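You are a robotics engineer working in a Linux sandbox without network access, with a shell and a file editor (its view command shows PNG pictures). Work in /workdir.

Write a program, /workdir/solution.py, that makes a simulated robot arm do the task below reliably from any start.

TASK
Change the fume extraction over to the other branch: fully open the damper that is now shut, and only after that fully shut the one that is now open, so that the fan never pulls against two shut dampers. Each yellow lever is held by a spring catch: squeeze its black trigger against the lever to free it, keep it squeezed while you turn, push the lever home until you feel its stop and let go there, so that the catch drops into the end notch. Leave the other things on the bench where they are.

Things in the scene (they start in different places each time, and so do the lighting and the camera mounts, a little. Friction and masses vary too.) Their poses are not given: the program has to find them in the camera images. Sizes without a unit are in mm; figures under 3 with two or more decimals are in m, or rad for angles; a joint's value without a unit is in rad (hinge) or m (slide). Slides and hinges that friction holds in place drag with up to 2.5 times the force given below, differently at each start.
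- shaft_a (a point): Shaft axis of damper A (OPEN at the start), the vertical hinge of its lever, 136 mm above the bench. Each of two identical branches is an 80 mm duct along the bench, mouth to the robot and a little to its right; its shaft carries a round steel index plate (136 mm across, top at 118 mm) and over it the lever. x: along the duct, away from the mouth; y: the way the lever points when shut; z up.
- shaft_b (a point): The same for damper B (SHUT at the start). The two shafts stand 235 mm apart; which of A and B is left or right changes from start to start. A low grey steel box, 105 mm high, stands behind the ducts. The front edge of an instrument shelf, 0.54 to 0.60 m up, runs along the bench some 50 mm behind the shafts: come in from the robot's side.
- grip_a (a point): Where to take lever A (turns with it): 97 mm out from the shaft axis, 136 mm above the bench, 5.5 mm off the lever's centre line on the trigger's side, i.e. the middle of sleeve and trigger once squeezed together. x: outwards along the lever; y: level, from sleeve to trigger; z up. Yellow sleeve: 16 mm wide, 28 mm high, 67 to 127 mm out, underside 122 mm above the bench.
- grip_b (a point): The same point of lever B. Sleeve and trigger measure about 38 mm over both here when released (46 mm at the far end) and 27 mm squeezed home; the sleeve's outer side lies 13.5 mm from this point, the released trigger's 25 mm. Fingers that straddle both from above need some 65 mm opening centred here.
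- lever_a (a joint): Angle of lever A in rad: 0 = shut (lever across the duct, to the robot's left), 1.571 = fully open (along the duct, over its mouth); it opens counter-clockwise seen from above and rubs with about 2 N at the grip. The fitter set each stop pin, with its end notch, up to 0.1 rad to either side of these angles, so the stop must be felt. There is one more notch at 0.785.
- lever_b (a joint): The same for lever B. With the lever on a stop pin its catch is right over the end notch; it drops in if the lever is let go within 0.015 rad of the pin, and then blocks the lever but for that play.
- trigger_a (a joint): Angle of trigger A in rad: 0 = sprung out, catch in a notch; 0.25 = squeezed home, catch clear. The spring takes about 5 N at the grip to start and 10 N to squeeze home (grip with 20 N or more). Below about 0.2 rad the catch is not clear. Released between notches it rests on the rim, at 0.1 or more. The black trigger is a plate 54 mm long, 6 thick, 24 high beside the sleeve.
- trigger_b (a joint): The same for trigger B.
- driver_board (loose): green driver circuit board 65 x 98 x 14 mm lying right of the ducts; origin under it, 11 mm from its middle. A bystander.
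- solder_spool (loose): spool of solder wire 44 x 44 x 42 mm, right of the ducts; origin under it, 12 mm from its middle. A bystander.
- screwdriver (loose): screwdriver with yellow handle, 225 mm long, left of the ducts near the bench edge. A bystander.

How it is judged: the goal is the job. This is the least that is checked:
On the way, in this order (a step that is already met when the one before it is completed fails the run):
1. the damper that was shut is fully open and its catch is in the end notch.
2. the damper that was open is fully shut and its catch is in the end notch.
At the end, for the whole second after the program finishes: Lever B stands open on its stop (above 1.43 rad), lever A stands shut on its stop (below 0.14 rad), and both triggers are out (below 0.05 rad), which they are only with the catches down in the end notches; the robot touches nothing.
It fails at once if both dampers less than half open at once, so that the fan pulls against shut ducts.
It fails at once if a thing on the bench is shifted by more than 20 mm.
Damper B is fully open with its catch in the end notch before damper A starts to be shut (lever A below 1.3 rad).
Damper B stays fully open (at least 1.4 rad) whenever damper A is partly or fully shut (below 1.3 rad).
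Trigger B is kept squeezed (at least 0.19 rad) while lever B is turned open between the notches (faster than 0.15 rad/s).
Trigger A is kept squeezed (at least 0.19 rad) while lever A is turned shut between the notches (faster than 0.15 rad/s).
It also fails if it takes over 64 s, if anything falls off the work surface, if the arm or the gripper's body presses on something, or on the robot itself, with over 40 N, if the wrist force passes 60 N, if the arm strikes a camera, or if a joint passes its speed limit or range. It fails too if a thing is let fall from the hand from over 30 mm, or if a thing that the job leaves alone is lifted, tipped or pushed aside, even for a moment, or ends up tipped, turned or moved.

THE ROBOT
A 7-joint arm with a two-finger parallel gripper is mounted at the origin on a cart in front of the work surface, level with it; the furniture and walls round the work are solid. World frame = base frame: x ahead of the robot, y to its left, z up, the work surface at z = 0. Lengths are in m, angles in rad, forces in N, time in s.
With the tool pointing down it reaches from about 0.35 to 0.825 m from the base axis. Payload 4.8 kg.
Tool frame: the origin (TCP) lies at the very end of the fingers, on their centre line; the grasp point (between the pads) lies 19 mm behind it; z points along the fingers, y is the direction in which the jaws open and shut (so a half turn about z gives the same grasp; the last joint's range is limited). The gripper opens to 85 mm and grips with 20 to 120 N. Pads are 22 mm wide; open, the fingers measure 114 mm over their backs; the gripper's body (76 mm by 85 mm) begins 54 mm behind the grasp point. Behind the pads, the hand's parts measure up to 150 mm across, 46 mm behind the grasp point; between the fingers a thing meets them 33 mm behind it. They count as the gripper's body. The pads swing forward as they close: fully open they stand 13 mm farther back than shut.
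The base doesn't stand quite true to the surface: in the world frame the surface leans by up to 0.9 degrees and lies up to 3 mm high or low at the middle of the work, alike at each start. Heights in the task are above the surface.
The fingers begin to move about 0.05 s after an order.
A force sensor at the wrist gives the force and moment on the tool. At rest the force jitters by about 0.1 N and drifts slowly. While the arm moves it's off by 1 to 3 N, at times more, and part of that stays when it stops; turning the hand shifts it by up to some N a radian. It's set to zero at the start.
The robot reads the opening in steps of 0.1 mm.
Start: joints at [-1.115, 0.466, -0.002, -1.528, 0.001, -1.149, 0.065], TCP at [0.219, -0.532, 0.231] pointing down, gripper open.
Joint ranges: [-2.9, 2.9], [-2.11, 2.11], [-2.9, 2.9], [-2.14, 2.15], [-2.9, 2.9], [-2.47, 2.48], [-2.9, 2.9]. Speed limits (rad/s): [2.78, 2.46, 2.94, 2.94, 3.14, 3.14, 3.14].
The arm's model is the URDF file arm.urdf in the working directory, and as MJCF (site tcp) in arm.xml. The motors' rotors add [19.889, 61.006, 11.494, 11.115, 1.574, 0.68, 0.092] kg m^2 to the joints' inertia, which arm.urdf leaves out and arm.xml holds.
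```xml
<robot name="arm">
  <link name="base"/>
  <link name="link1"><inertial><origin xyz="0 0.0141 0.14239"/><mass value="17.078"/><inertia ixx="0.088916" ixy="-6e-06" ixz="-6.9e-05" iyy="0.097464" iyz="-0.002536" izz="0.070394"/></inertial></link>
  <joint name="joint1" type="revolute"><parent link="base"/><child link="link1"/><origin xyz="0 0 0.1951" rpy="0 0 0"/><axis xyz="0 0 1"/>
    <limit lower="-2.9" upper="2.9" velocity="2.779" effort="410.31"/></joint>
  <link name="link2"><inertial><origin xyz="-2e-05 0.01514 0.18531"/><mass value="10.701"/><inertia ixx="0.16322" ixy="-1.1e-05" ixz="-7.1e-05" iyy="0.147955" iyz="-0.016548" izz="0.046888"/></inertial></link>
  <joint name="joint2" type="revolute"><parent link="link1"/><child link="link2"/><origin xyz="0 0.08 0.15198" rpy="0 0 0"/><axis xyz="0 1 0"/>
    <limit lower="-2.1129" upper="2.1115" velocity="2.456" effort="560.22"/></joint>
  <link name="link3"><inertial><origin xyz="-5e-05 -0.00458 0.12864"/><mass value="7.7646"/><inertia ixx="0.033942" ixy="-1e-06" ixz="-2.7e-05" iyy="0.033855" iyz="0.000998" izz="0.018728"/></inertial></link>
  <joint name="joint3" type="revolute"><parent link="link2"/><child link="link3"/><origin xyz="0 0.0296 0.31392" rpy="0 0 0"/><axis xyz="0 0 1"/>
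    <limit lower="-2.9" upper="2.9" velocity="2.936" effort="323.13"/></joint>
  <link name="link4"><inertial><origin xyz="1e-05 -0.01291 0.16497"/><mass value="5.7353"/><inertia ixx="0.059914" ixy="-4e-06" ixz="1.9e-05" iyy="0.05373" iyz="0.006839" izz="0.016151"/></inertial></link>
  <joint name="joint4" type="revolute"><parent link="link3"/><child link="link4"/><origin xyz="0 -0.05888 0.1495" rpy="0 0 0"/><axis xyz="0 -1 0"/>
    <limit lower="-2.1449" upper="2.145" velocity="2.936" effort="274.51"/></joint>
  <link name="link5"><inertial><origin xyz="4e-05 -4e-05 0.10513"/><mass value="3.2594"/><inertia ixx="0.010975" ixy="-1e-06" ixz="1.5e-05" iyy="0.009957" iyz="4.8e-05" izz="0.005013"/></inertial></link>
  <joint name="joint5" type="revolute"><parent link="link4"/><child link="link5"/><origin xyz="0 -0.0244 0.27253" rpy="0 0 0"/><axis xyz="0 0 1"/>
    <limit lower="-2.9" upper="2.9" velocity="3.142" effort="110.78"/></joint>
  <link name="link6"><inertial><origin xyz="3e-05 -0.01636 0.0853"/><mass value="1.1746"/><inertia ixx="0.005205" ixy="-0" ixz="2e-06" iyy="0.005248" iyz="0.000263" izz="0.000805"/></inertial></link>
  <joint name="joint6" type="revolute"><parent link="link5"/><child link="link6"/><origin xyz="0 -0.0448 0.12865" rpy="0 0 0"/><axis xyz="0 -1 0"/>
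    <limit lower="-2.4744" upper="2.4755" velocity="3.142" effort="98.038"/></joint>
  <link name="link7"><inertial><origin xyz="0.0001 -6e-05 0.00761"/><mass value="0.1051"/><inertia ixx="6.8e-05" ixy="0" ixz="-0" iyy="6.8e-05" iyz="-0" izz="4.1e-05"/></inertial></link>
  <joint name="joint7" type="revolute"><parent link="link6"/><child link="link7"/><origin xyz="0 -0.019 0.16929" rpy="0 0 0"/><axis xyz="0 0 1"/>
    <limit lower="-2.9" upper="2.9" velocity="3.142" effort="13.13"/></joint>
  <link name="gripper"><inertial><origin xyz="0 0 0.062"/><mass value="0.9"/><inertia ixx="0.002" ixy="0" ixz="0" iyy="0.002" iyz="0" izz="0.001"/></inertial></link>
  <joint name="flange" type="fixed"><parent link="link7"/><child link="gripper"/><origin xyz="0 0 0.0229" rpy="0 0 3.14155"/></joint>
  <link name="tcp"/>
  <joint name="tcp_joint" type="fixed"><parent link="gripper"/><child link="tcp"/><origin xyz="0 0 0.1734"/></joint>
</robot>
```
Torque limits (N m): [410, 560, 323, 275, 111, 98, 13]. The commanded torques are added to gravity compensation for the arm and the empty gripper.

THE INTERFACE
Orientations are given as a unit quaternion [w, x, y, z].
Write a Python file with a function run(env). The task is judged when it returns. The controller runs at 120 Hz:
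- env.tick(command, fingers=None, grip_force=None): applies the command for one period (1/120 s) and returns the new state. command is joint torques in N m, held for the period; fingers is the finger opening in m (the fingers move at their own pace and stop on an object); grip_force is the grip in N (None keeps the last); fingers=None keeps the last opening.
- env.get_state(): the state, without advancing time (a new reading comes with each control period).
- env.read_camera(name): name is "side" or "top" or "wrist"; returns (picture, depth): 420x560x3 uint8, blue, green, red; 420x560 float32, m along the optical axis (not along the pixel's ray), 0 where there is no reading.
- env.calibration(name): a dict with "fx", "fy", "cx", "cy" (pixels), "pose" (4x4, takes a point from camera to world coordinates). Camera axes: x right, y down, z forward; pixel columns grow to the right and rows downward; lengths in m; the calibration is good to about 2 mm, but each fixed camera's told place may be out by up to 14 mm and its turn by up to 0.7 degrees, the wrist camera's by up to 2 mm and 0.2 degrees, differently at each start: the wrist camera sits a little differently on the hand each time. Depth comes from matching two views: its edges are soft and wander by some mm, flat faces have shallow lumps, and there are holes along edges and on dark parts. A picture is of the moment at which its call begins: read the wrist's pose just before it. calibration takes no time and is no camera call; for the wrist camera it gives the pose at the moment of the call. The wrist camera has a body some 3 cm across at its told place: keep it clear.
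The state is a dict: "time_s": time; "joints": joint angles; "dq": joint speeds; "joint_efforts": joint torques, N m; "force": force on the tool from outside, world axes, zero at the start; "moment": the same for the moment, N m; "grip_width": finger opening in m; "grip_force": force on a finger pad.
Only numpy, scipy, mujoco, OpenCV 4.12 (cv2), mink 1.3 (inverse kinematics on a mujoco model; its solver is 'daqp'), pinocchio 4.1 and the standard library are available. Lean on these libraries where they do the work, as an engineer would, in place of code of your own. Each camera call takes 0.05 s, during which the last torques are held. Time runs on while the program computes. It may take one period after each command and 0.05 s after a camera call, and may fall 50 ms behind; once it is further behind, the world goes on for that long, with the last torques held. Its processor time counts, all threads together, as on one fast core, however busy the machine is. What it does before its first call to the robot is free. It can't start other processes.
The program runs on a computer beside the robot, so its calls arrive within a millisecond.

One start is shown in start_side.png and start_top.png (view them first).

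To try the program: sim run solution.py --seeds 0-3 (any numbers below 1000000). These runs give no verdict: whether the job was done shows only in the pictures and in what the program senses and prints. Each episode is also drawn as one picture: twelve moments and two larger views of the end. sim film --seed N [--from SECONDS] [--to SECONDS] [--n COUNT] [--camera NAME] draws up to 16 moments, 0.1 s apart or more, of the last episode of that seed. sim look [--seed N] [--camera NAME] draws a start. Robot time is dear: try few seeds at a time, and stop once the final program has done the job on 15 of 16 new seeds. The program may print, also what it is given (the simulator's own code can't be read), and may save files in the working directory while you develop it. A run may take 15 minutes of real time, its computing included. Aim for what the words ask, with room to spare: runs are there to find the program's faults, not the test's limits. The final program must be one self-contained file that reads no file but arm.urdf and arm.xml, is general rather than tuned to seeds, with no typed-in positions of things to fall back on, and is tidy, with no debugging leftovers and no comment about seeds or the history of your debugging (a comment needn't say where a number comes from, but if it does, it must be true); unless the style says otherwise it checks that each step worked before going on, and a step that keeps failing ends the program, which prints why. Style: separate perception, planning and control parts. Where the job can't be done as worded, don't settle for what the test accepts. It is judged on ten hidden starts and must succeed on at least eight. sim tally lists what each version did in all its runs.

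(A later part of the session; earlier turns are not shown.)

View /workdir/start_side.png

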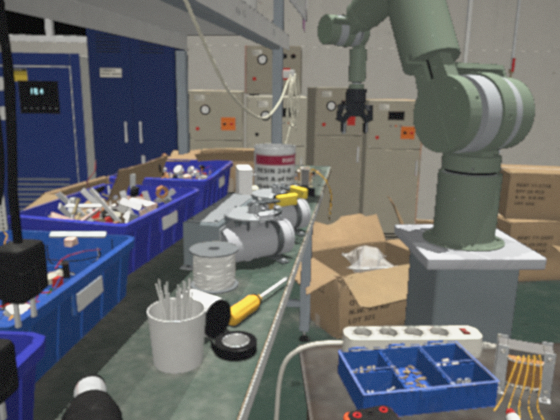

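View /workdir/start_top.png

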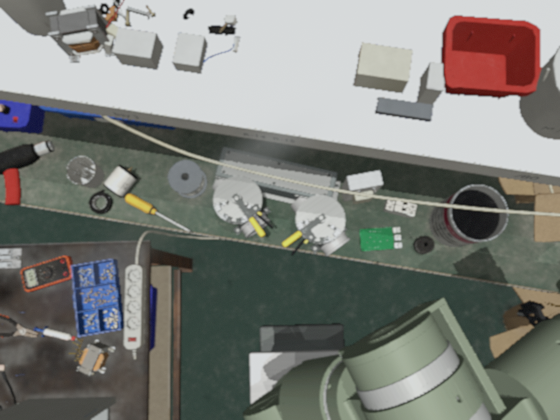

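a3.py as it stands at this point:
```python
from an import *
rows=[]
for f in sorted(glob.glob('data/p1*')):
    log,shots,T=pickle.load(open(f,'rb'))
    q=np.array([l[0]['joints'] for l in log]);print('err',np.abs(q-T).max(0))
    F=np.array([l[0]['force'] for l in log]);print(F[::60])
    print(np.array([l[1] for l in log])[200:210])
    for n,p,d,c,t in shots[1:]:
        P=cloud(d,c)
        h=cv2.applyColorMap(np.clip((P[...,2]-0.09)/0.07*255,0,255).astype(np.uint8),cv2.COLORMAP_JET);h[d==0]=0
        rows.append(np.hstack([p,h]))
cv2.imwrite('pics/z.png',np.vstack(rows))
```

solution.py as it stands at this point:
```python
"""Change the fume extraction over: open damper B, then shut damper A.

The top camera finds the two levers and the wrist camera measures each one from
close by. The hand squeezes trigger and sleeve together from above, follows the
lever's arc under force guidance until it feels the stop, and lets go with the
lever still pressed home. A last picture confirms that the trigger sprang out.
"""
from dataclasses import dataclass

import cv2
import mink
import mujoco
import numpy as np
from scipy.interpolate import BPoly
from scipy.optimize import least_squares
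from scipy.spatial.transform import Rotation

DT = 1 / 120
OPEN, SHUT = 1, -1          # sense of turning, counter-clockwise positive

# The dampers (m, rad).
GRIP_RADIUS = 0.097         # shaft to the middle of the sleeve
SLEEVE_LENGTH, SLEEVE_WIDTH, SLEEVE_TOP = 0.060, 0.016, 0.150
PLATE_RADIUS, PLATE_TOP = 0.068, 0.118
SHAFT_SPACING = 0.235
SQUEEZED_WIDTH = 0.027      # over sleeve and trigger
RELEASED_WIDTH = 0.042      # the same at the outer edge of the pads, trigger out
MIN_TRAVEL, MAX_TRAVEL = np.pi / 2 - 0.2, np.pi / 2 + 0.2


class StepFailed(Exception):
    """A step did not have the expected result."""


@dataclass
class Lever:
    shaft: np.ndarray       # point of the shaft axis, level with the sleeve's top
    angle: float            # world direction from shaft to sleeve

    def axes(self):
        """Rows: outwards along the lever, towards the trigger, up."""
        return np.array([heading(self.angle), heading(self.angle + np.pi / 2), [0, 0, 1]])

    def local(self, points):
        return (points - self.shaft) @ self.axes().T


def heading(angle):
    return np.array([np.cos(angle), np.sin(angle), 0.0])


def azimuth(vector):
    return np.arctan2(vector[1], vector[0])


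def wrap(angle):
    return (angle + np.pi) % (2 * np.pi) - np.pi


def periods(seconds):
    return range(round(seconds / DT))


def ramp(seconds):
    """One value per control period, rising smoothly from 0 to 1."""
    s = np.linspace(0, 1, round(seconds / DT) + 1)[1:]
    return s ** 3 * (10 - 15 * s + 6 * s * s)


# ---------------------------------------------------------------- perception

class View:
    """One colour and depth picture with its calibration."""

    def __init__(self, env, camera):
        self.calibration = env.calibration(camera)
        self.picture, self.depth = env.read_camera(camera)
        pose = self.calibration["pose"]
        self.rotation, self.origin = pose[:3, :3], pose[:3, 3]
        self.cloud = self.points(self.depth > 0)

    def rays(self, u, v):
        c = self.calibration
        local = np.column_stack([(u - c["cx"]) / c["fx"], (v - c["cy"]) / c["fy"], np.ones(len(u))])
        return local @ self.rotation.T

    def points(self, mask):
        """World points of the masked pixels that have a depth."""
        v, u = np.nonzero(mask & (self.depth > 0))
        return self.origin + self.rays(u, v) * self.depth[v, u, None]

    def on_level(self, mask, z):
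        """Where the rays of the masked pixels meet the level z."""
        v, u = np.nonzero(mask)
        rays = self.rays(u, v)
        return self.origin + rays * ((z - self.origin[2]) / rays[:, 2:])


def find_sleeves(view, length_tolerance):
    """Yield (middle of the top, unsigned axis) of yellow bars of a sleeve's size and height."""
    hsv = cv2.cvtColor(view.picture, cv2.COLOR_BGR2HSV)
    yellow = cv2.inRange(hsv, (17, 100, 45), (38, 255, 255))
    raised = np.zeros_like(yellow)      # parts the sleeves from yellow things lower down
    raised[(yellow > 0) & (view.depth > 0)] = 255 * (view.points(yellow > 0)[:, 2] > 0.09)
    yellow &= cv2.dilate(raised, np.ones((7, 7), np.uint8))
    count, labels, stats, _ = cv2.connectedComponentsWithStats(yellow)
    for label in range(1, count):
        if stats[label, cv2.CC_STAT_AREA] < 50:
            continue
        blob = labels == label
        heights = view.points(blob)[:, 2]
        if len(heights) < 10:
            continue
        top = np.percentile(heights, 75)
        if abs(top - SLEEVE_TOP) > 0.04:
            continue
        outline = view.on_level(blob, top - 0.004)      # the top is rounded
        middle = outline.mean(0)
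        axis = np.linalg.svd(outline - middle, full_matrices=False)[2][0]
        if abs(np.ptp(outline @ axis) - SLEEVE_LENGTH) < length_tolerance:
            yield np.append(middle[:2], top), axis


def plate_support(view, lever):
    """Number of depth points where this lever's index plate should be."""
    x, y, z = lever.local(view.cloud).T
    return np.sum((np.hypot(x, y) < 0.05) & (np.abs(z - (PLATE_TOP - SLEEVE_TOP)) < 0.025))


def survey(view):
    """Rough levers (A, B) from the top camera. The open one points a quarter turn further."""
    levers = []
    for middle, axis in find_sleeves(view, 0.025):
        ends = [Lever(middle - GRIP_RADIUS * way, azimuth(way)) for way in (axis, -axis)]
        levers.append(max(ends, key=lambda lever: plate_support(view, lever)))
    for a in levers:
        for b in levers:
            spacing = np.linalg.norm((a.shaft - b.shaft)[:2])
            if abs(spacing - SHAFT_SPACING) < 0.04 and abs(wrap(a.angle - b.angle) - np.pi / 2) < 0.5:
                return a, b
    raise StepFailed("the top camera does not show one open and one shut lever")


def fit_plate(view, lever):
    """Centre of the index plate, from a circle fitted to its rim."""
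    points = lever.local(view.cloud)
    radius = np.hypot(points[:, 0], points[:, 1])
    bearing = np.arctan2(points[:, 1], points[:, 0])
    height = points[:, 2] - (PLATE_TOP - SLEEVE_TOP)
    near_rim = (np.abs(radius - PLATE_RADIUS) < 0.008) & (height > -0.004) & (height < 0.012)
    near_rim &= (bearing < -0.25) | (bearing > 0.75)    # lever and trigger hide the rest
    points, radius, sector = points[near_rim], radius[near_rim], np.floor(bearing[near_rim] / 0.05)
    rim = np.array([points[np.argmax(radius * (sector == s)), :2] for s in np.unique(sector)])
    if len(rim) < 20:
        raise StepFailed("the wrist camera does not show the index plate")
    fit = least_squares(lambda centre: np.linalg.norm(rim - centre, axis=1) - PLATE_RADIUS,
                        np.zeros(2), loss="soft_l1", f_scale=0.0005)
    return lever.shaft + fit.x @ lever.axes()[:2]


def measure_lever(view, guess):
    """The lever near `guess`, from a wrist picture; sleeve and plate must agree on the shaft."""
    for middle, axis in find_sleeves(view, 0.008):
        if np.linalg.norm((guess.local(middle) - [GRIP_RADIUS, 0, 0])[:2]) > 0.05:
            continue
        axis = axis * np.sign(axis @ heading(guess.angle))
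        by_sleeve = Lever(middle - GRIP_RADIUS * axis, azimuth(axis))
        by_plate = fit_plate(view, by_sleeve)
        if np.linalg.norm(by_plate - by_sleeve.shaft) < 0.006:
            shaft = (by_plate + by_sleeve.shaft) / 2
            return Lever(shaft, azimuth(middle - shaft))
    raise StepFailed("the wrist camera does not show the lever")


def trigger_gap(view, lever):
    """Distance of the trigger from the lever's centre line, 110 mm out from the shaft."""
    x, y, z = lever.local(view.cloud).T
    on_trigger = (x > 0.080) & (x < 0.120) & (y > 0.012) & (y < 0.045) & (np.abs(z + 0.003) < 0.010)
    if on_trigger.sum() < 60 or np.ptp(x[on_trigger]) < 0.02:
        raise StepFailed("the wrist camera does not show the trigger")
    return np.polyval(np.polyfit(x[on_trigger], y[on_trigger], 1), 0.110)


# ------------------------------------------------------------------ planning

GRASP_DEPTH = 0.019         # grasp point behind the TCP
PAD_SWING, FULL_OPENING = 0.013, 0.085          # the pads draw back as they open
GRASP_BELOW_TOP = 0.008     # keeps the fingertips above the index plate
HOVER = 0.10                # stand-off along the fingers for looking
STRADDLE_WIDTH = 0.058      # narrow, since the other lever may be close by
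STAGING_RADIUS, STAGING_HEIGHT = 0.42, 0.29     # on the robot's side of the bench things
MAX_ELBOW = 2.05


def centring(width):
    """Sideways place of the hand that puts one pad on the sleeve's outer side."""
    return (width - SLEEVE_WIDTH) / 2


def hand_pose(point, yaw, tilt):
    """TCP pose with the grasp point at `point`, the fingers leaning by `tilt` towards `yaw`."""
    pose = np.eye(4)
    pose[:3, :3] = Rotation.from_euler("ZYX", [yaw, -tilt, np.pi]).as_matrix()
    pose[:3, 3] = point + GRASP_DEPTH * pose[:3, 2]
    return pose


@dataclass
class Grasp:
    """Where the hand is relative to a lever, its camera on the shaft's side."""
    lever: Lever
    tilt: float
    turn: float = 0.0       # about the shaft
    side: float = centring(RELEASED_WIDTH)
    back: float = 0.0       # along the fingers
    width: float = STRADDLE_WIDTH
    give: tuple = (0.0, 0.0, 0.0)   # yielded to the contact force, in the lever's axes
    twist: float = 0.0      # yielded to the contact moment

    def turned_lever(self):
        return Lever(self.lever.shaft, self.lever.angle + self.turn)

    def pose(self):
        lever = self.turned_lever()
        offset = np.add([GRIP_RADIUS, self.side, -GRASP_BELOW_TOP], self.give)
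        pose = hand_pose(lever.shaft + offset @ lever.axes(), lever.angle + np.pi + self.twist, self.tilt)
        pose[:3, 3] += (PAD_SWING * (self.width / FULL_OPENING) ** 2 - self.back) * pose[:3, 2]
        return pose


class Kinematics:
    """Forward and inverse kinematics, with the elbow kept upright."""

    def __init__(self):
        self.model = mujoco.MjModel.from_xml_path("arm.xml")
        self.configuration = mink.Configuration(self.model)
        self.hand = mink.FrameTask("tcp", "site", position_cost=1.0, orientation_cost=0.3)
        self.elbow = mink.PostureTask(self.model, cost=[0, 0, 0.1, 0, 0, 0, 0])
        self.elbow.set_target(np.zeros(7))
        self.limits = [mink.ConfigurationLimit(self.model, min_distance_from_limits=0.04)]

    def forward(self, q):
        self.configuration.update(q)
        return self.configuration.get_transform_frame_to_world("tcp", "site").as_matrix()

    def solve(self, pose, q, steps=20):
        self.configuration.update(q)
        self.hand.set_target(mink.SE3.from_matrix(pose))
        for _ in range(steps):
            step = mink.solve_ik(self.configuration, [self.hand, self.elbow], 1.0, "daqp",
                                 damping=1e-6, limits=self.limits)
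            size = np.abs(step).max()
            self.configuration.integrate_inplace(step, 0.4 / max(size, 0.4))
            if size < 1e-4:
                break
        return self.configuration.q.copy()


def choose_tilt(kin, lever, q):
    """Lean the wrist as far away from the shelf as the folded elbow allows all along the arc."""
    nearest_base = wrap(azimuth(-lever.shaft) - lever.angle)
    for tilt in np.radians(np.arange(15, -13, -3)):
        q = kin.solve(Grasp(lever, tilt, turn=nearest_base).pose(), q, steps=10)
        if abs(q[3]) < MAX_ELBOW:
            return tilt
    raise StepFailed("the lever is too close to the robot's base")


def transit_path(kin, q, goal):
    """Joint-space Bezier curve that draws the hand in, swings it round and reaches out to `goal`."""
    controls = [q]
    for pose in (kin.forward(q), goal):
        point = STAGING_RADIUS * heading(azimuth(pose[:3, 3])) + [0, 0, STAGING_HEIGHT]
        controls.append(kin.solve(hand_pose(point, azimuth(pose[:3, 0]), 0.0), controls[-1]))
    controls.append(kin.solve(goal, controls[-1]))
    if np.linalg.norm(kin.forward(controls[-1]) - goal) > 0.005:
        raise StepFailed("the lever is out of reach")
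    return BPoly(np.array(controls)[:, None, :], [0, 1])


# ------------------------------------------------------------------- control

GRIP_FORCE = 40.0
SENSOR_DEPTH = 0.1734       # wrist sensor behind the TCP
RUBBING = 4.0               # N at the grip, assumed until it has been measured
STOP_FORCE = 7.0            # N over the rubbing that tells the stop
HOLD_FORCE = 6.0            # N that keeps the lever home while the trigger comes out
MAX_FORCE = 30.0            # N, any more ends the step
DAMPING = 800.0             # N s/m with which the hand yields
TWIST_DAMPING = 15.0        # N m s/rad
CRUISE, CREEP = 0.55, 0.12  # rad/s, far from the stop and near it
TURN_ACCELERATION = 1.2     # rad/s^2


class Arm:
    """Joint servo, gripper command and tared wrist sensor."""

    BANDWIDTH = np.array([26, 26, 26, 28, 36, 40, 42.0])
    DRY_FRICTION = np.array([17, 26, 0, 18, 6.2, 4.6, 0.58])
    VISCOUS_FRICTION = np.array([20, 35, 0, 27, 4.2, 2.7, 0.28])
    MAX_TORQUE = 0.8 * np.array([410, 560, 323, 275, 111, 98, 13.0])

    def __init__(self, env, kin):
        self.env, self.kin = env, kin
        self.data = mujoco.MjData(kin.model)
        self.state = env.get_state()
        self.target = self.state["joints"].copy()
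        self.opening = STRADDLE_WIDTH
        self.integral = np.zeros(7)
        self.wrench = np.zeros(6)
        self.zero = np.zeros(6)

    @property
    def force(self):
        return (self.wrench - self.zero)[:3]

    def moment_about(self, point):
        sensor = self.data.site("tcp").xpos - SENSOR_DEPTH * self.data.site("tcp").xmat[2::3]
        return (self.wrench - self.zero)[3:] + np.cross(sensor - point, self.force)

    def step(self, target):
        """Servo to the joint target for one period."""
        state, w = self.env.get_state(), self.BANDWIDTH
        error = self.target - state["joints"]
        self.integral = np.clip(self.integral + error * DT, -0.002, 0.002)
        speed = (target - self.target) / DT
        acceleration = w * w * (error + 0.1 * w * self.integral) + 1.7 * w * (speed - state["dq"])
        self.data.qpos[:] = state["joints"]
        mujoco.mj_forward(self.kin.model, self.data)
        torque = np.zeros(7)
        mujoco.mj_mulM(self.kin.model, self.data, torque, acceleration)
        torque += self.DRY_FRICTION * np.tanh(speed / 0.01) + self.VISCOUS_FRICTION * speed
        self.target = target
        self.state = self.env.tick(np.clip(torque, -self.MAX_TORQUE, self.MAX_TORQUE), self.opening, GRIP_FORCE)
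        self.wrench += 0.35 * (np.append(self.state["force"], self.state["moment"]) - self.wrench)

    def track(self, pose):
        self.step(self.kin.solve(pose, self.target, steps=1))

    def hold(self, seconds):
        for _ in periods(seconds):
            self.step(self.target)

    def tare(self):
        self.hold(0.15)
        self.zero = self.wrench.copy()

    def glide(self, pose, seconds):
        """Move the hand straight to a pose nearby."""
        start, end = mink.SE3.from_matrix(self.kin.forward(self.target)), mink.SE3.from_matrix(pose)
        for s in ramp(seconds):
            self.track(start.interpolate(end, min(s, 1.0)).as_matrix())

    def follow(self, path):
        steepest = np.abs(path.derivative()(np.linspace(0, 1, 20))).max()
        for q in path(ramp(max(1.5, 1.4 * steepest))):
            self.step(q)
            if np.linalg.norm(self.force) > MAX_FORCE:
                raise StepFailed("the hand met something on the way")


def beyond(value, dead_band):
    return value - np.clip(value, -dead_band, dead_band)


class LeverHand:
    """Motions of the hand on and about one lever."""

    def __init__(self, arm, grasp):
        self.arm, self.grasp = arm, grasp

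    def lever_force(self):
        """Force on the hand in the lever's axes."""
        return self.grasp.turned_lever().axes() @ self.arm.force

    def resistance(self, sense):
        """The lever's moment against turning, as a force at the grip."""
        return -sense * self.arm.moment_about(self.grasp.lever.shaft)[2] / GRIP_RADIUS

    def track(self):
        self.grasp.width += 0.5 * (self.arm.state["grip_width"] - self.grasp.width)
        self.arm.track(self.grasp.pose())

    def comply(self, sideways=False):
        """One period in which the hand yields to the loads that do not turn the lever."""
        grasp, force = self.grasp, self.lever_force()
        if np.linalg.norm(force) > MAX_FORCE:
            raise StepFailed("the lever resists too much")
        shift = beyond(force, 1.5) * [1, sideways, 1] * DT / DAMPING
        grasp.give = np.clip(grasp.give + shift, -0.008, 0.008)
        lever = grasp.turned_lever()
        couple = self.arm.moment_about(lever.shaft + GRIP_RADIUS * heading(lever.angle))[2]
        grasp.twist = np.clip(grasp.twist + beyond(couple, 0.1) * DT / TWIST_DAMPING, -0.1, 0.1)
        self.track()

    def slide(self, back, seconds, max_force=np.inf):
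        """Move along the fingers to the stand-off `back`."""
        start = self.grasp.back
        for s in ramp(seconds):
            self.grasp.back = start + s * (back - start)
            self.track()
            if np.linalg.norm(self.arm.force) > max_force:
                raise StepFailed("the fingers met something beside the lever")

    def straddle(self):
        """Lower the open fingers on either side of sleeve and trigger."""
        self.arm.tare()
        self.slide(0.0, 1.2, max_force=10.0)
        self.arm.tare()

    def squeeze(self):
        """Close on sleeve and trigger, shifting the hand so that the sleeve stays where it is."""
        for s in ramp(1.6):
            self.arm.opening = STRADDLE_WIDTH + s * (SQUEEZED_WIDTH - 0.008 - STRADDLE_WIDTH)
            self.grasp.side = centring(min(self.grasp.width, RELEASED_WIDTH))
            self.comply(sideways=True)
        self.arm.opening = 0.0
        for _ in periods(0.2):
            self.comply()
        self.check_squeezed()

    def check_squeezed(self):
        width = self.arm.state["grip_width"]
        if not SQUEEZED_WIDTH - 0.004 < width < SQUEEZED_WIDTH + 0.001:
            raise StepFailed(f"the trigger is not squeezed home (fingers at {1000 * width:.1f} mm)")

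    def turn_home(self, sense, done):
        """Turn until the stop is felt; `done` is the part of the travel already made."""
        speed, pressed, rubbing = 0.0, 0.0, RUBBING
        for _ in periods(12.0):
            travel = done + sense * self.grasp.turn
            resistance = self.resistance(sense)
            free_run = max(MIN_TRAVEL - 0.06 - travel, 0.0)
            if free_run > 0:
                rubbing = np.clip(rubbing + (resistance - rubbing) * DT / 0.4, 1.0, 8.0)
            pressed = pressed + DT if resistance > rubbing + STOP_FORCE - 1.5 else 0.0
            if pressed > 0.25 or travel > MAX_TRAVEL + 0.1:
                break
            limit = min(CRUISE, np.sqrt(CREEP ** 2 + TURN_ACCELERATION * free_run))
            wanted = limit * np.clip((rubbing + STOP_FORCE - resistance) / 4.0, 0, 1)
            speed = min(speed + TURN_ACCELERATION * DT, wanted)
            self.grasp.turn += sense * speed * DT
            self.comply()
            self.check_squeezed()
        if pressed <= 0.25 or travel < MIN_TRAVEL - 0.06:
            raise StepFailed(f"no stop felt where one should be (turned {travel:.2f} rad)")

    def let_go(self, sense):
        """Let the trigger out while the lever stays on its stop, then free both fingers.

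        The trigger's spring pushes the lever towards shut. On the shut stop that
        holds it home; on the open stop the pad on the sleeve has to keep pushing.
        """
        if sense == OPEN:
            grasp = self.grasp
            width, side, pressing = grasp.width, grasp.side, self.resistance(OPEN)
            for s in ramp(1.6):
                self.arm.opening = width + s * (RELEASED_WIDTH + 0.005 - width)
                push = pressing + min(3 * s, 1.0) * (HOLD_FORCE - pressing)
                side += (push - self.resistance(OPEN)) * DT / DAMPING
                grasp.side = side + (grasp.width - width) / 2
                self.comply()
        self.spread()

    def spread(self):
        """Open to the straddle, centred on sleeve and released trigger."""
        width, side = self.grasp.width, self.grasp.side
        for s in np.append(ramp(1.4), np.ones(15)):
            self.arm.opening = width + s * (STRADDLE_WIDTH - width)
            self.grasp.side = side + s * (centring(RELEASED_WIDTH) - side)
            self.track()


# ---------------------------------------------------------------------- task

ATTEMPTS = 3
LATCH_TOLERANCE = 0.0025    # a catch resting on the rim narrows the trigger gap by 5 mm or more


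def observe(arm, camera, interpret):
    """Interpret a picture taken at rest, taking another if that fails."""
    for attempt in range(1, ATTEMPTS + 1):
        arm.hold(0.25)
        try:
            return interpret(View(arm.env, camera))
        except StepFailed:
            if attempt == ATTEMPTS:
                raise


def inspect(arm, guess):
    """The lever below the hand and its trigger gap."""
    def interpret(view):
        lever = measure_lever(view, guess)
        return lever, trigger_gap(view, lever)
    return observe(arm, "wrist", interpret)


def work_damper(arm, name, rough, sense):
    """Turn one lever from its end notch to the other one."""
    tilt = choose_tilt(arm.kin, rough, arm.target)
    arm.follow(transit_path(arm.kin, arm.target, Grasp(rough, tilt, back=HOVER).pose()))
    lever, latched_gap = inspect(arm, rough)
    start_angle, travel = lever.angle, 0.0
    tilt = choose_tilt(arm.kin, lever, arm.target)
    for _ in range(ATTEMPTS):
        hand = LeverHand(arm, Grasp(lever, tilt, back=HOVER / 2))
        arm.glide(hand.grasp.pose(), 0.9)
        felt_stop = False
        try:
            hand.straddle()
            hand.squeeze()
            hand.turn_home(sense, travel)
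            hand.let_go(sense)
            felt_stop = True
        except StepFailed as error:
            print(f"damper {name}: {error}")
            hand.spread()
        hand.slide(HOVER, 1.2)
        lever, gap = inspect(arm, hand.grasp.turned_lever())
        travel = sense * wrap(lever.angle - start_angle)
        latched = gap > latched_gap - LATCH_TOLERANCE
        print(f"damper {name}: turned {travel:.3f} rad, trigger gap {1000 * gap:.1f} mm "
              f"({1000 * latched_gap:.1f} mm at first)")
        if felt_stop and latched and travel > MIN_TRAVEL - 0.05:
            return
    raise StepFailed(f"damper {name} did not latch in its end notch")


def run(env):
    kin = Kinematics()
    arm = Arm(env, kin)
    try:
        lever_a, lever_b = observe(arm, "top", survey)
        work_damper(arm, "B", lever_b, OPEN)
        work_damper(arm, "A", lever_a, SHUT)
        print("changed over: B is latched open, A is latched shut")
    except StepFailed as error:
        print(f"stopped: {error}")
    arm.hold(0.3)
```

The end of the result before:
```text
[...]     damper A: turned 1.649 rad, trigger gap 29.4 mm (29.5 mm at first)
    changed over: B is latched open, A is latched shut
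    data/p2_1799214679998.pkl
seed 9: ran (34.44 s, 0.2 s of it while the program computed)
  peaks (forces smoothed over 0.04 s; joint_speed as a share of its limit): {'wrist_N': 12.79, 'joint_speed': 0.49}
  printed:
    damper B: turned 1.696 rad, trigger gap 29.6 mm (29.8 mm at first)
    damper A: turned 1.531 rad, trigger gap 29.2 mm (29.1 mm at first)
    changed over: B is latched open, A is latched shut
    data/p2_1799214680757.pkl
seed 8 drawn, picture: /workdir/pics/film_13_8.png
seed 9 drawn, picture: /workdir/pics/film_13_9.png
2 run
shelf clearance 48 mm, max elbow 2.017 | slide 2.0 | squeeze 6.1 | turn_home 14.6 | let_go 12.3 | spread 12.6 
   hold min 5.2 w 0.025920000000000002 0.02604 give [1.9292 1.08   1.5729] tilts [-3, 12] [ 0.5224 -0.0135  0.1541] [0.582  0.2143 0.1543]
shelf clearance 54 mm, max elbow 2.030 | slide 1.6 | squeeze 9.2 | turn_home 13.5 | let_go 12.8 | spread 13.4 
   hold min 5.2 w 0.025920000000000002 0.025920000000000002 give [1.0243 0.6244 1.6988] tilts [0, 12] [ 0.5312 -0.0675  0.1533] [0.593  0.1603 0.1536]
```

```bash
cd /workdir; sed -i 's/(17, 100, 45)/(20, 100, 45)/' solution.py
cat > p3.py <<'E'
_th=LeverHand.turn_home; seen=set()
def th(self,sense,done):
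    _th(self,sense,done)
    if sense not in seen:
        seen.add(sense); t0=self.grasp.turn
        for s in ramp(0.8):
            self.grasp.turn=t0-sense*0.17*s; self.comply()
        self.let_go=lambda sense:self.spread()
LeverHand.turn_home=th
E
cat solution.py p3.py > probe3.py; sim run probe3.py --seeds 10; sed -n '/^# -* control/,$p' solution.py
```

```text
seed 10: ran (54.68 s)
  peaks (forces smoothed over 0.04 s; joint_speed as a share of its limit): {'wrist_N': 15.77, 'joint_speed': 0.48}
  printed:
    damper B: turned 1.494 rad, trigger gap 22.2 mm (29.3 mm at first)
    damper B: turned 1.655 rad, trigger gap 29.4 mm (29.3 mm at first)
    damper A: turned 1.414 rad, trigger gap 20.5 mm (29.6 mm at first)
    damper A: turned 1.544 rad, trigger gap 29.9 mm (29.6 mm at first)
    changed over: B is latched open, A is latched shut
seed 10 drawn, picture: /workdir/pics/film_14_10.png
1 run
# ------------------------------------------------------------------- control

GRIP_FORCE = 40.0
SENSOR_DEPTH = 0.1734       # wrist sensor behind the TCP
RUBBING = 4.0               # N at the grip, assumed until it has been measured
STOP_FORCE = 7.0            # N over the rubbing that tells the stop
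HOLD_FORCE = 6.0            # N that keeps the lever home while the trigger comes out
MAX_FORCE = 30.0            # N, any more ends the step
DAMPING = 800.0             # N s/m with which the hand yields
TWIST_DAMPING = 15.0        # N m s/rad
CRUISE, CREEP = 0.55, 0.12  # rad/s, far from the stop and near it
TURN_ACCELERATION = 1.2     # rad/s^2


class Arm:
    """Joint servo, gripper command and tared wrist sensor."""

    BANDWIDTH = np.array([26, 26, 26, 28, 36, 40, 42.0])
    DRY_FRICTION = np.array([17, 26, 0, 18, 6.2, 4.6, 0.58])
    VISCOUS_FRICTION = np.array([20, 35, 0, 27, 4.2, 2.7, 0.28])
    MAX_TORQUE = 0.8 * np.array([410, 560, 323, 275, 111, 98, 13.0])

    def __init__(self, env, kin):
        self.env, self.kin = env, kin
        self.data = mujoco.MjData(kin.model)
        self.state = env.get_state()
        self.target = self.state["joints"].copy()
        self.opening = STRADDLE_WIDTH
        self.integral = np.zeros(7)
        self.wrench = np.zeros(6)
        self.zero = np.zeros(6)

    @property
    def force(self):
        return (self.wrench - self.zero)[:3]

    def moment_about(self, point):
        sensor = self.data.site("tcp").xpos - SENSOR_DEPTH * self.data.site("tcp").xmat[2::3]
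        return (self.wrench - self.zero)[3:] + np.cross(sensor - point, self.force)

    def step(self, target):
        """Servo to the joint target for one period."""
        state, w = self.env.get_state(), self.BANDWIDTH
        error = self.target - state["joints"]
        self.integral = np.clip(self.integral + error * DT, -0.002, 0.002)
        speed = (target - self.target) / DT
        acceleration = w * w * (error + 0.1 * w * self.integral) + 1.7 * w * (speed - state["dq"])
        self.data.qpos[:] = state["joints"]
        mujoco.mj_forward(self.kin.model, self.data)
        torque = np.zeros(7)
        mujoco.mj_mulM(self.kin.model, self.data, torque, acceleration)
        torque += self.DRY_FRICTION * np.tanh(speed / 0.01) + self.VISCOUS_FRICTION * speed
        self.target = target
        self.state = self.env.tick(np.clip(torque, -self.MAX_TORQUE, self.MAX_TORQUE), self.opening, GRIP_FORCE)
        self.wrench += 0.35 * (np.append(self.state["force"], self.state["moment"]) - self.wrench)

    def track(self, pose):
        self.step(self.kin.solve(pose, self.target, steps=1))

    def hold(self, seconds):
        for _ in periods(seconds):
            self.step(self.target)

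    def tare(self):
        self.hold(0.15)
        self.zero = self.wrench.copy()

    def glide(self, pose, seconds):
        """Move the hand straight to a pose nearby."""
        start, end = mink.SE3.from_matrix(self.kin.forward(self.target)), mink.SE3.from_matrix(pose)
        for s in ramp(seconds):
            self.track(start.interpolate(end, min(s, 1.0)).as_matrix())

    def follow(self, path):
        steepest = np.abs(path.derivative()(np.linspace(0, 1, 20))).max()
        for q in path(ramp(max(1.5, 1.4 * steepest))):
            self.step(q)
            if np.linalg.norm(self.force) > MAX_FORCE:
                raise StepFailed("the hand met something on the way")


def beyond(value, dead_band):
    return value - np.clip(value, -dead_band, dead_band)


class LeverHand:
    """Motions of the hand on and about one lever."""

    def __init__(self, arm, grasp):
        self.arm, self.grasp = arm, grasp

    def lever_force(self):
        """Force on the hand in the lever's axes."""
        return self.grasp.turned_lever().axes() @ self.arm.force

    def resistance(self, sense):
        """The lever's moment against turning, as a force at the grip."""
        return -sense * self.arm.moment_about(self.grasp.lever.shaft)[2] / GRIP_RADIUS

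    def track(self):
        self.grasp.width += 0.5 * (self.arm.state["grip_width"] - self.grasp.width)
        self.arm.track(self.grasp.pose())

    def comply(self, sideways=False):
        """One period in which the hand yields to the loads that do not turn the lever."""
        grasp, force = self.grasp, self.lever_force()
        if np.linalg.norm(force) > MAX_FORCE:
            raise StepFailed("the lever resists too much")
        shift = beyond(force, 1.5) * [1, sideways, 1] * DT / DAMPING
        grasp.give = np.clip(grasp.give + shift, -0.008, 0.008)
        lever = grasp.turned_lever()
        couple = self.arm.moment_about(lever.shaft + GRIP_RADIUS * heading(lever.angle))[2]
        grasp.twist = np.clip(grasp.twist + beyond(couple, 0.1) * DT / TWIST_DAMPING, -0.1, 0.1)
        self.track()

    def slide(self, back, seconds, max_force=np.inf):
        """Move along the fingers to the stand-off `back`."""
        start = self.grasp.back
        for s in ramp(seconds):
            self.grasp.back = start + s * (back - start)
            self.track()
            if np.linalg.norm(self.arm.force) > max_force:
                raise StepFailed("the fingers met something beside the lever")

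    def straddle(self):
        """Lower the open fingers on either side of sleeve and trigger."""
        self.arm.tare()
        self.slide(0.0, 1.2, max_force=10.0)
        self.arm.tare()

    def squeeze(self):
        """Close on sleeve and trigger, shifting the hand so that the sleeve stays where it is."""
        for s in ramp(1.6):
            self.arm.opening = STRADDLE_WIDTH + s * (SQUEEZED_WIDTH - 0.008 - STRADDLE_WIDTH)
            self.grasp.side = centring(min(self.grasp.width, RELEASED_WIDTH))
            self.comply(sideways=True)
        self.arm.opening = 0.0
        for _ in periods(0.2):
            self.comply()
        self.check_squeezed()

    def check_squeezed(self):
        width = self.arm.state["grip_width"]
        if not SQUEEZED_WIDTH - 0.004 < width < SQUEEZED_WIDTH + 0.001:
            raise StepFailed(f"the trigger is not squeezed home (fingers at {1000 * width:.1f} mm)")

    def turn_home(self, sense, done):
        """Turn until the stop is felt; `done` is the part of the travel already made."""
        speed, pressed, rubbing = 0.0, 0.0, RUBBING
        for _ in periods(12.0):
            travel = done + sense * self.grasp.turn
            resistance = self.resistance(sense)
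            free_run = max(MIN_TRAVEL - 0.06 - travel, 0.0)
            if free_run > 0:
                rubbing = np.clip(rubbing + (resistance - rubbing) * DT / 0.4, 1.0, 8.0)
            pressed = pressed + DT if resistance > rubbing + STOP_FORCE - 1.5 else 0.0
            if pressed > 0.25 or travel > MAX_TRAVEL + 0.1:
                break
            limit = min(CRUISE, np.sqrt(CREEP ** 2 + TURN_ACCELERATION * free_run))
            wanted = limit * np.clip((rubbing + STOP_FORCE - resistance) / 4.0, 0, 1)
            speed = min(speed + TURN_ACCELERATION * DT, wanted)
            self.grasp.turn += sense * speed * DT
            self.comply()
            self.check_squeezed()
        if pressed <= 0.25 or travel < MIN_TRAVEL - 0.06:
            raise StepFailed(f"no stop felt where one should be (turned {travel:.2f} rad)")

    def let_go(self, sense):
        """Let the trigger out while the lever stays on its stop, then free both fingers.

        The trigger's spring pushes the lever towards shut. On the shut stop that
        holds it home; on the open stop the pad on the sleeve has to keep pushing.
        """
        if sense == OPEN:
            grasp = self.grasp
            width, side, pressing = grasp.width, grasp.side, self.resistance(OPEN)
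            for s in ramp(1.6):
                self.arm.opening = width + s * (RELEASED_WIDTH + 0.005 - width)
                push = pressing + min(3 * s, 1.0) * (HOLD_FORCE - pressing)
                side += (push - self.resistance(OPEN)) * DT / DAMPING
                grasp.side = side + (grasp.width - width) / 2
                self.comply()
        self.spread()

    def spread(self):
        """Open to the straddle, centred on sleeve and released trigger."""
        width, side = self.grasp.width, self.grasp.side
        for s in np.append(ramp(1.4), np.ones(15)):
            self.arm.opening = width + s * (STRADDLE_WIDTH - width)
            self.grasp.side = side + s * (centring(RELEASED_WIDTH) - side)
            self.track()


# ---------------------------------------------------------------------- task

ATTEMPTS = 3
LATCH_TOLERANCE = 0.0025    # a catch resting on the rim narrows the trigger gap by 5 mm or more


def observe(arm, camera, interpret):
    """Interpret a picture taken at rest, taking another if that fails."""
    for attempt in range(1, ATTEMPTS + 1):
        arm.hold(0.25)
        try:
            return interpret(View(arm.env, camera))
        except StepFailed:
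            if attempt == ATTEMPTS:
                raise


def inspect(arm, guess):
    """The lever below the hand and its trigger gap."""
    def interpret(view):
        lever = measure_lever(view, guess)
        return lever, trigger_gap(view, lever)
    return observe(arm, "wrist", interpret)


def work_damper(arm, name, rough, sense):
    """Turn one lever from its end notch to the other one."""
    tilt = choose_tilt(arm.kin, rough, arm.target)
    arm.follow(transit_path(arm.kin, arm.target, Grasp(rough, tilt, back=HOVER).pose()))
    lever, latched_gap = inspect(arm, rough)
    start_angle, travel = lever.angle, 0.0
    tilt = choose_tilt(arm.kin, lever, arm.target)
    for _ in range(ATTEMPTS):
        hand = LeverHand(arm, Grasp(lever, tilt, back=HOVER / 2))
        arm.glide(hand.grasp.pose(), 0.9)
        felt_stop = False
        try:
            hand.straddle()
            hand.squeeze()
            hand.turn_home(sense, travel)
            hand.let_go(sense)
            felt_stop = True
        except StepFailed as error:
            print(f"damper {name}: {error}")
            hand.spread()
        hand.slide(HOVER, 1.2)
        lever, gap = inspect(arm, hand.grasp.turned_lever())
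        travel = sense * wrap(lever.angle - start_angle)
        latched = gap > latched_gap - LATCH_TOLERANCE
        print(f"damper {name}: turned {travel:.3f} rad, trigger gap {1000 * gap:.1f} mm "
              f"({1000 * latched_gap:.1f} mm at first)")
        if felt_stop and latched and travel > MIN_TRAVEL - 0.05:
            return
    raise StepFailed(f"damper {name} did not latch in its end notch")


def run(env):
    kin = Kinematics()
    arm = Arm(env, kin)
    try:
        lever_a, lever_b = observe(arm, "top", survey)
        work_damper(arm, "B", lever_b, OPEN)
        work_damper(arm, "A", lever_a, SHUT)
        print("changed over: B is latched open, A is latched shut")
    except StepFailed as error:
        print(f"stopped: {error}")
    arm.hold(0.3)
```

```bash
cd /workdir; sim run solution.py --seeds 100-107 | grep -v drawn
```

```text
seed 100: ran (33.94 s)
  peaks (forces smoothed over 0.04 s; joint_speed as a share of its limit): {'wrist_N': 14.59, 'joint_speed': 0.49}
  printed:
    damper B: turned 1.622 rad, trigger gap 29.8 mm (30.6 mm at first)
    damper A: turned 1.588 rad, trigger gap 29.6 mm (28.9 mm at first)
    changed over: B is latched open, A is latched shut
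seed 101: ran (36.46 s)
  peaks (forces smoothed over 0.04 s; joint_speed as a share of its limit): {'wrist_N': 12.01, 'joint_speed': 0.48}
  printed:
    damper B: turned 1.675 rad, trigger gap 29.7 mm (29.9 mm at first)
    damper A: turned 1.696 rad, trigger gap 30.3 mm (29.6 mm at first)
    changed over: B is latched open, A is latched shut
seed 102: ran (35.33 s)
  peaks (forces smoothed over 0.04 s; joint_speed as a share of its limit): {'wrist_N': 14.22, 'joint_speed': 0.48}
  printed:
    damper B: turned 1.678 rad, trigger gap 29.3 mm (29.3 mm at first)
    damper A: turned 1.597 rad, trigger gap 30.2 mm (29.5 mm at first)
    changed over: B is latched open, A is latched shut
seed 103: ran (32.79 s)
  peaks (forces smoothed over 0.04 s; joint_speed as a share of its limit): {'wrist_N': 16.72, 'joint_speed': 0.49}
  printed:
    damper B: turned 1.556 rad, trigger gap 29.4 mm (29.4 mm at first)
    damper A: turned 1.494 rad, trigger gap 29.6 mm (29.4 mm at first)
    changed over: B is latched open, A is latched shut
seed 104: ran (33.06 s)
  peaks (forces smoothed over 0.04 s; joint_speed as a share of its limit): {'wrist_N': 14.33, 'joint_speed': 0.49}
  printed:
    damper B: turned 1.542 rad, trigger gap 29.4 mm (29.7 mm at first)
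    damper A: turned 1.527 rad, trigger gap 29.2 mm (29.3 mm at first)
    changed over: B is latched open, A is latched shut
seed 105: ran (35.26 s)
  peaks (forces smoothed over 0.04 s; joint_speed as a share of its limit): {'wrist_N': 11.78, 'joint_speed': 0.48}
  printed:
    damper B: turned 1.558 rad, trigger gap 29.4 mm (29.9 mm at first)
    damper A: turned 1.643 rad, trigger gap 30.1 mm (29.3 mm at first)
    changed over: B is latched open, A is latched shut
seed 106: ran (33.68 s)
  peaks (forces smoothed over 0.04 s; joint_speed as a share of its limit): {'wrist_N': 13.2, 'joint_speed': 0.49}
  printed:
    damper B: turned 1.550 rad, trigger gap 29.6 mm (29.8 mm at first)
    damper A: turned 1.655 rad, trigger gap 29.1 mm (29.1 mm at first)
    changed over: B is latched open, A is latched shut
seed 107: ran (35.74 s)
  peaks (forces smoothed over 0.04 s; joint_speed as a share of its limit): {'wrist_N': 13.25, 'joint_speed': 0.48}
  printed:
    damper B: turned 1.638 rad, trigger gap 28.7 mm (29.3 mm at first)
    damper A: turned 1.683 rad, trigger gap 29.0 mm (29.4 mm at first)
    changed over: B is latched open, A is latched shut
8 run
```

```bash
cd /workdir; sim run solution.py --seeds 108-115 | grep -v drawn; sim tally solution.py; python3 - <<'E'
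import cv2,glob,numpy as np
T=[]
for s in range(100,116):
    a=cv2.imread(glob.glob(f'pics/film_*_{s}.png')[0])
    t=np.hstack([cv2.resize(a[675:1025,130:480],(210,210)),cv2.resize(a[790:1000,680:1080],(400,210))]);cv2.putText(t,str(s),(2,200),0,0.6,(0,255,255),2);T.append(t)
T+=[T[0]*0]*2
cv2.imwrite('pics/z.png',np.vstack([np.hstack(T[i:i+3]) for i in range(0,18,3)]))
E
```

View /workdir/pics/z.png

```text
seed 108: ran (36.48 s)
  peaks (forces smoothed over 0.04 s; joint_speed as a share of its limit): {'wrist_N': 11.48, 'joint_speed': 0.48}
  printed:
    damper B: turned 1.693 rad, trigger gap 29.2 mm (29.8 mm at first)
    damper A: turned 1.659 rad, trigger gap 29.7 mm (29.9 mm at first)
    changed over: B is latched open, A is latched shut
seed 109: ran (34.47 s)
  peaks (forces smoothed over 0.04 s; joint_speed as a share of its limit): {'wrist_N': 11.67, 'joint_speed': 0.48}
  printed:
    damper B: turned 1.637 rad, trigger gap 29.6 mm (29.2 mm at first)
    damper A: turned 1.648 rad, trigger gap 29.0 mm (29.6 mm at first)
    changed over: B is latched open, A is latched shut
seed 110: ran (33.6 s)
  peaks (forces smoothed over 0.04 s; joint_speed as a share of its limit): {'wrist_N': 12.66, 'joint_speed': 0.49}
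  printed:
    damper B: turned 1.598 rad, trigger gap 29.9 mm (29.9 mm at first)
    damper A: turned 1.569 rad, trigger gap 29.7 mm (29.3 mm at first)
    changed over: B is latched open, A is latched shut
seed 111: ran (33.73 s)
  peaks (forces smoothed over 0.04 s; joint_speed as a share of its limit): {'wrist_N': 13.02, 'joint_speed': 0.49}
  printed:
    damper B: turned 1.574 rad, trigger gap 29.7 mm (30.3 mm at first)
    damper A: turned 1.619 rad, trigger gap 29.2 mm (29.4 mm at first)
    changed over: B is latched open, A is latched shut
seed 112: ran (34.52 s)
  peaks (forces smoothed over 0.04 s; joint_speed as a share of its limit): {'wrist_N': 12.87, 'joint_speed': 0.48}
  printed:
    damper B: turned 1.692 rad, trigger gap 29.8 mm (29.7 mm at first)
    damper A: turned 1.529 rad, trigger gap 29.3 mm (29.4 mm at first)
    changed over: B is latched open, A is latched shut
seed 113: ran (34.73 s)
  peaks (forces smoothed over 0.04 s; joint_speed as a share of its limit): {'wrist_N': 13.66, 'joint_speed': 0.48}
  printed:
    damper B: turned 1.556 rad, trigger gap 29.2 mm (29.7 mm at first)
    damper A: turned 1.668 rad, trigger gap 30.3 mm (29.4 mm at first)
    changed over: B is latched open, A is latched shut
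seed 114: ran (33.63 s)
  peaks (forces smoothed over 0.04 s; joint_speed as a share of its limit): {'wrist_N': 13.27, 'joint_speed': 0.49}
  printed:
    damper B: turned 1.530 rad, trigger gap 29.7 mm (28.8 mm at first)
    damper A: turned 1.669 rad, trigger gap 29.4 mm (29.2 mm at first)
    changed over: B is latched open, A is latched shut
seed 115: ran (35.04 s)
  peaks (forces smoothed over 0.04 s; joint_speed as a share of its limit): {'wrist_N': 12.0, 'joint_speed': 0.48}
  printed:
    damper B: turned 1.574 rad, trigger gap 29.4 mm (29.5 mm at first)
    damper A: turned 1.677 rad, trigger gap 29.7 mm (29.0 mm at first)
    changed over: B is latched open, A is latched shut
8 run
version 1, probe0.py: 3 runs, on seeds 0-2; peak wrist force 0 N, highest fall 0 mm, largest shift of a thing to be left alone 0 mm
version 2, probe1.py: 2 runs, on seeds 2-3; peak wrist force 1 N, highest fall 0 mm, largest shift of a thing to be left alone 0 mm
version 3, probe2.py: 1 runs, on seeds 2; peak wrist force 23 N, highest fall 0 mm, largest shift of a thing to be left alone 0 mm
version 4, probe2.py: 1 runs, on seeds 4; peak wrist force 12 N, highest fall 0 mm, largest shift of a thing to be left alone 0 mm
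version 5, probe2.py: 4 runs, on seeds 5-8; peak wrist force 25 N, highest fall 0 mm, largest shift of a thing to be left alone 0 mm
version 6, probe2.py: 2 runs, on seeds 8-9; peak wrist force 13 N, highest fall 0 mm, largest shift of a thing to be left alone 0 mm
version 7, probe3.py: 1 runs, on seeds 10; peak wrist force 16 N, highest fall 0 mm, largest shift of a thing to be left alone 0 mm
version 8, solution.py as it stands: 16 runs, on seeds 100-115; peak wrist force 17 N, highest fall 0 mm, largest shift of a thing to be left alone 0 mm
```

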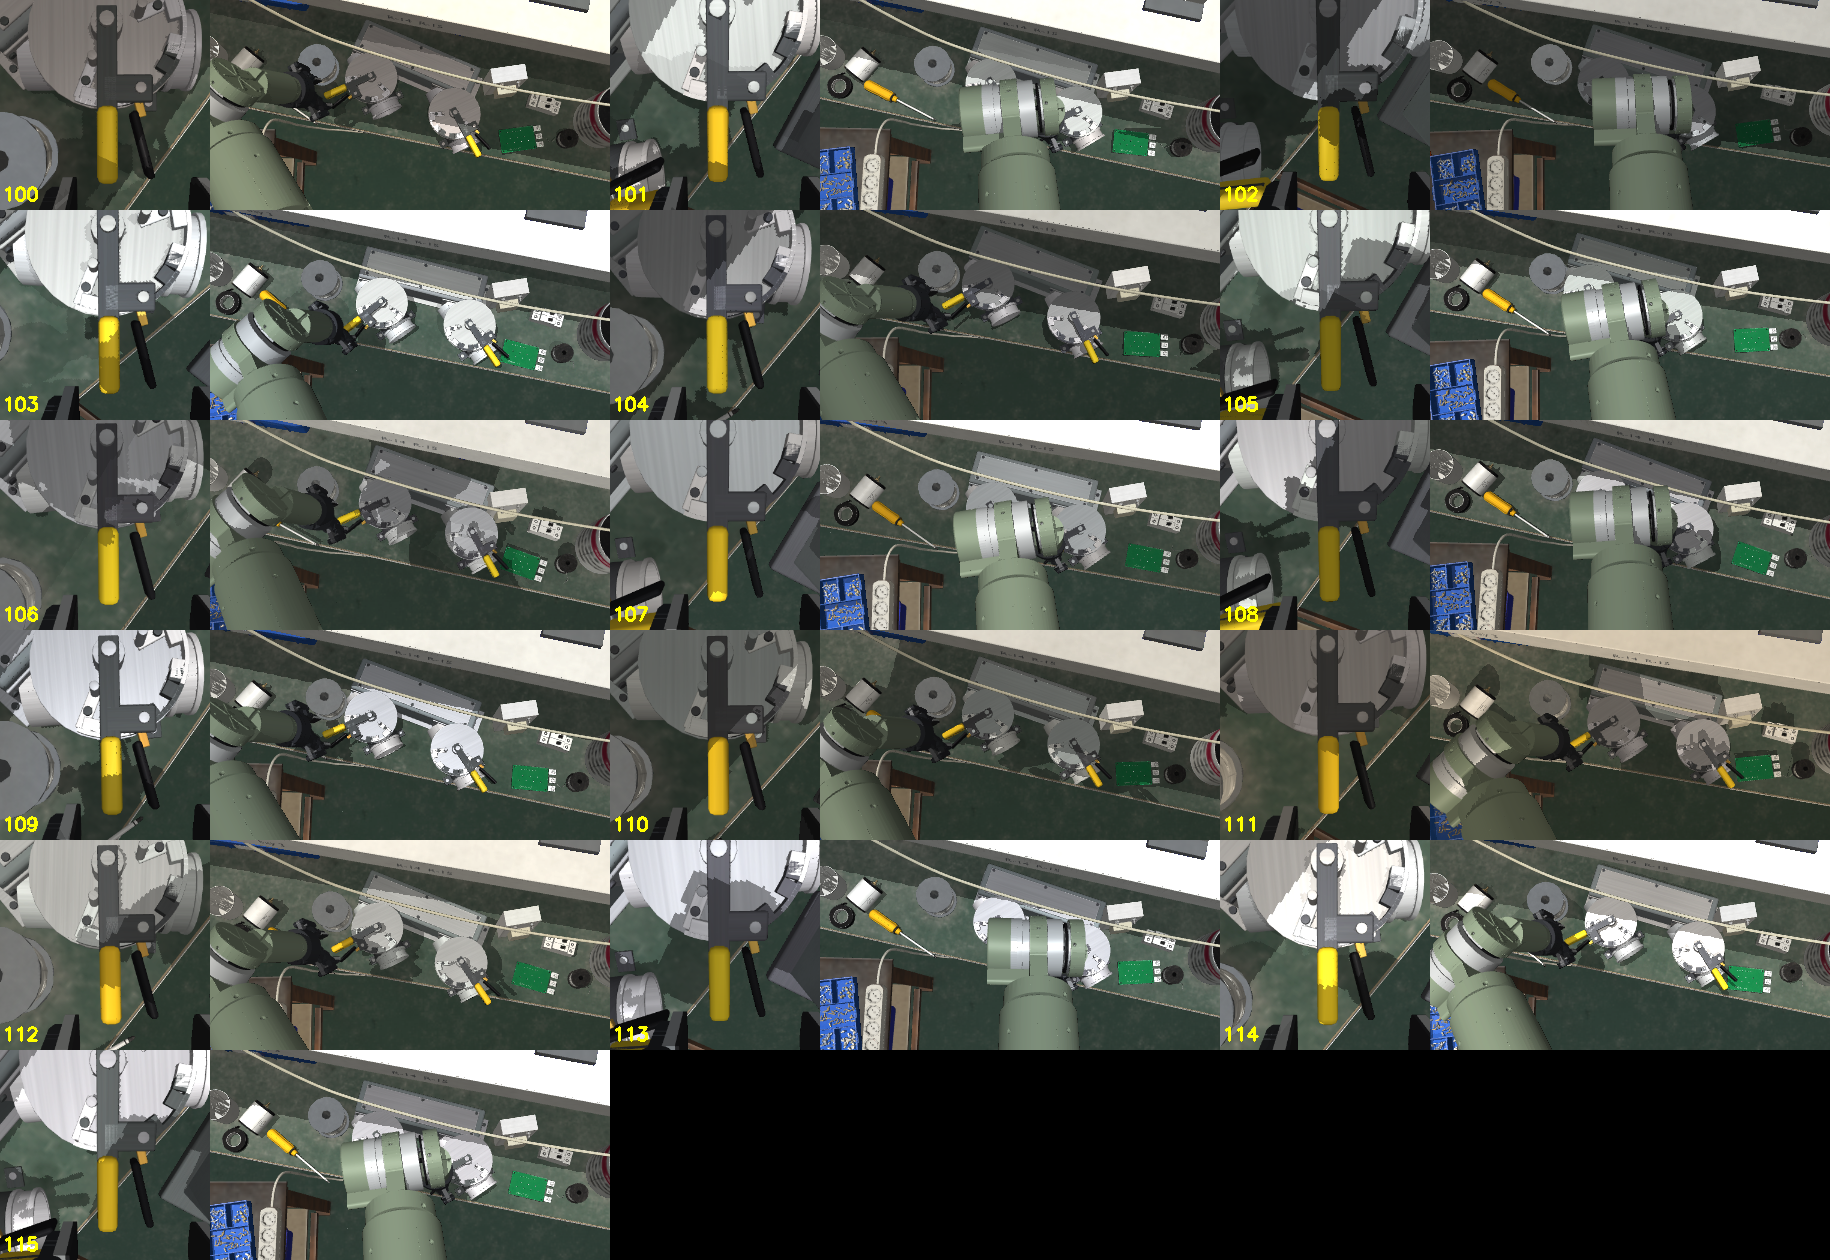

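```bash
cd /workdir; python3 - <<'E'
import cv2,glob,numpy as np
for s in range(100,116):
    a=cv2.imread(glob.glob(f'pics/film_*_{s}.png')[0])[870:950,298:312]
    h=cv2.cvtColor(a,cv2.COLOR_BGR2HSV).reshape(-1,3);print(s,np.percentile(h,2,axis=0),end='; ')
E
mkdir -p dev; mv a*.py p[0-9].py probe*.py devlib.py data dev/; rm -rf __pycache__; ls; grep -n -i "seed\|debug" solution.py
```

```text
100 [ 24. 203. 130.]; 101 [ 23. 210. 144.]; 102 [ 24. 204. 105.]; 103 [ 24. 197. 125.]; 104 [ 25. 209. 205.]; 105 [ 25. 214.  90.]; 106 [ 25.   211.   140.76]; 107 [ 24. 211. 174.]; 108 [ 25. 216. 116.]; 109 [24.   94.   55.38]; 110 [ 23. 214. 226.]; 111 [ 22.   218.   137.76]; 112 [ 22. 204. 132.]; 113 [ 25. 209. 139.]; 114 [ 24.   191.   170.38]; 115 [ 24. 209. 177.]; arm.urdf
arm.xml
dev
pics
solution.py
start_side.png
start_top.png
```

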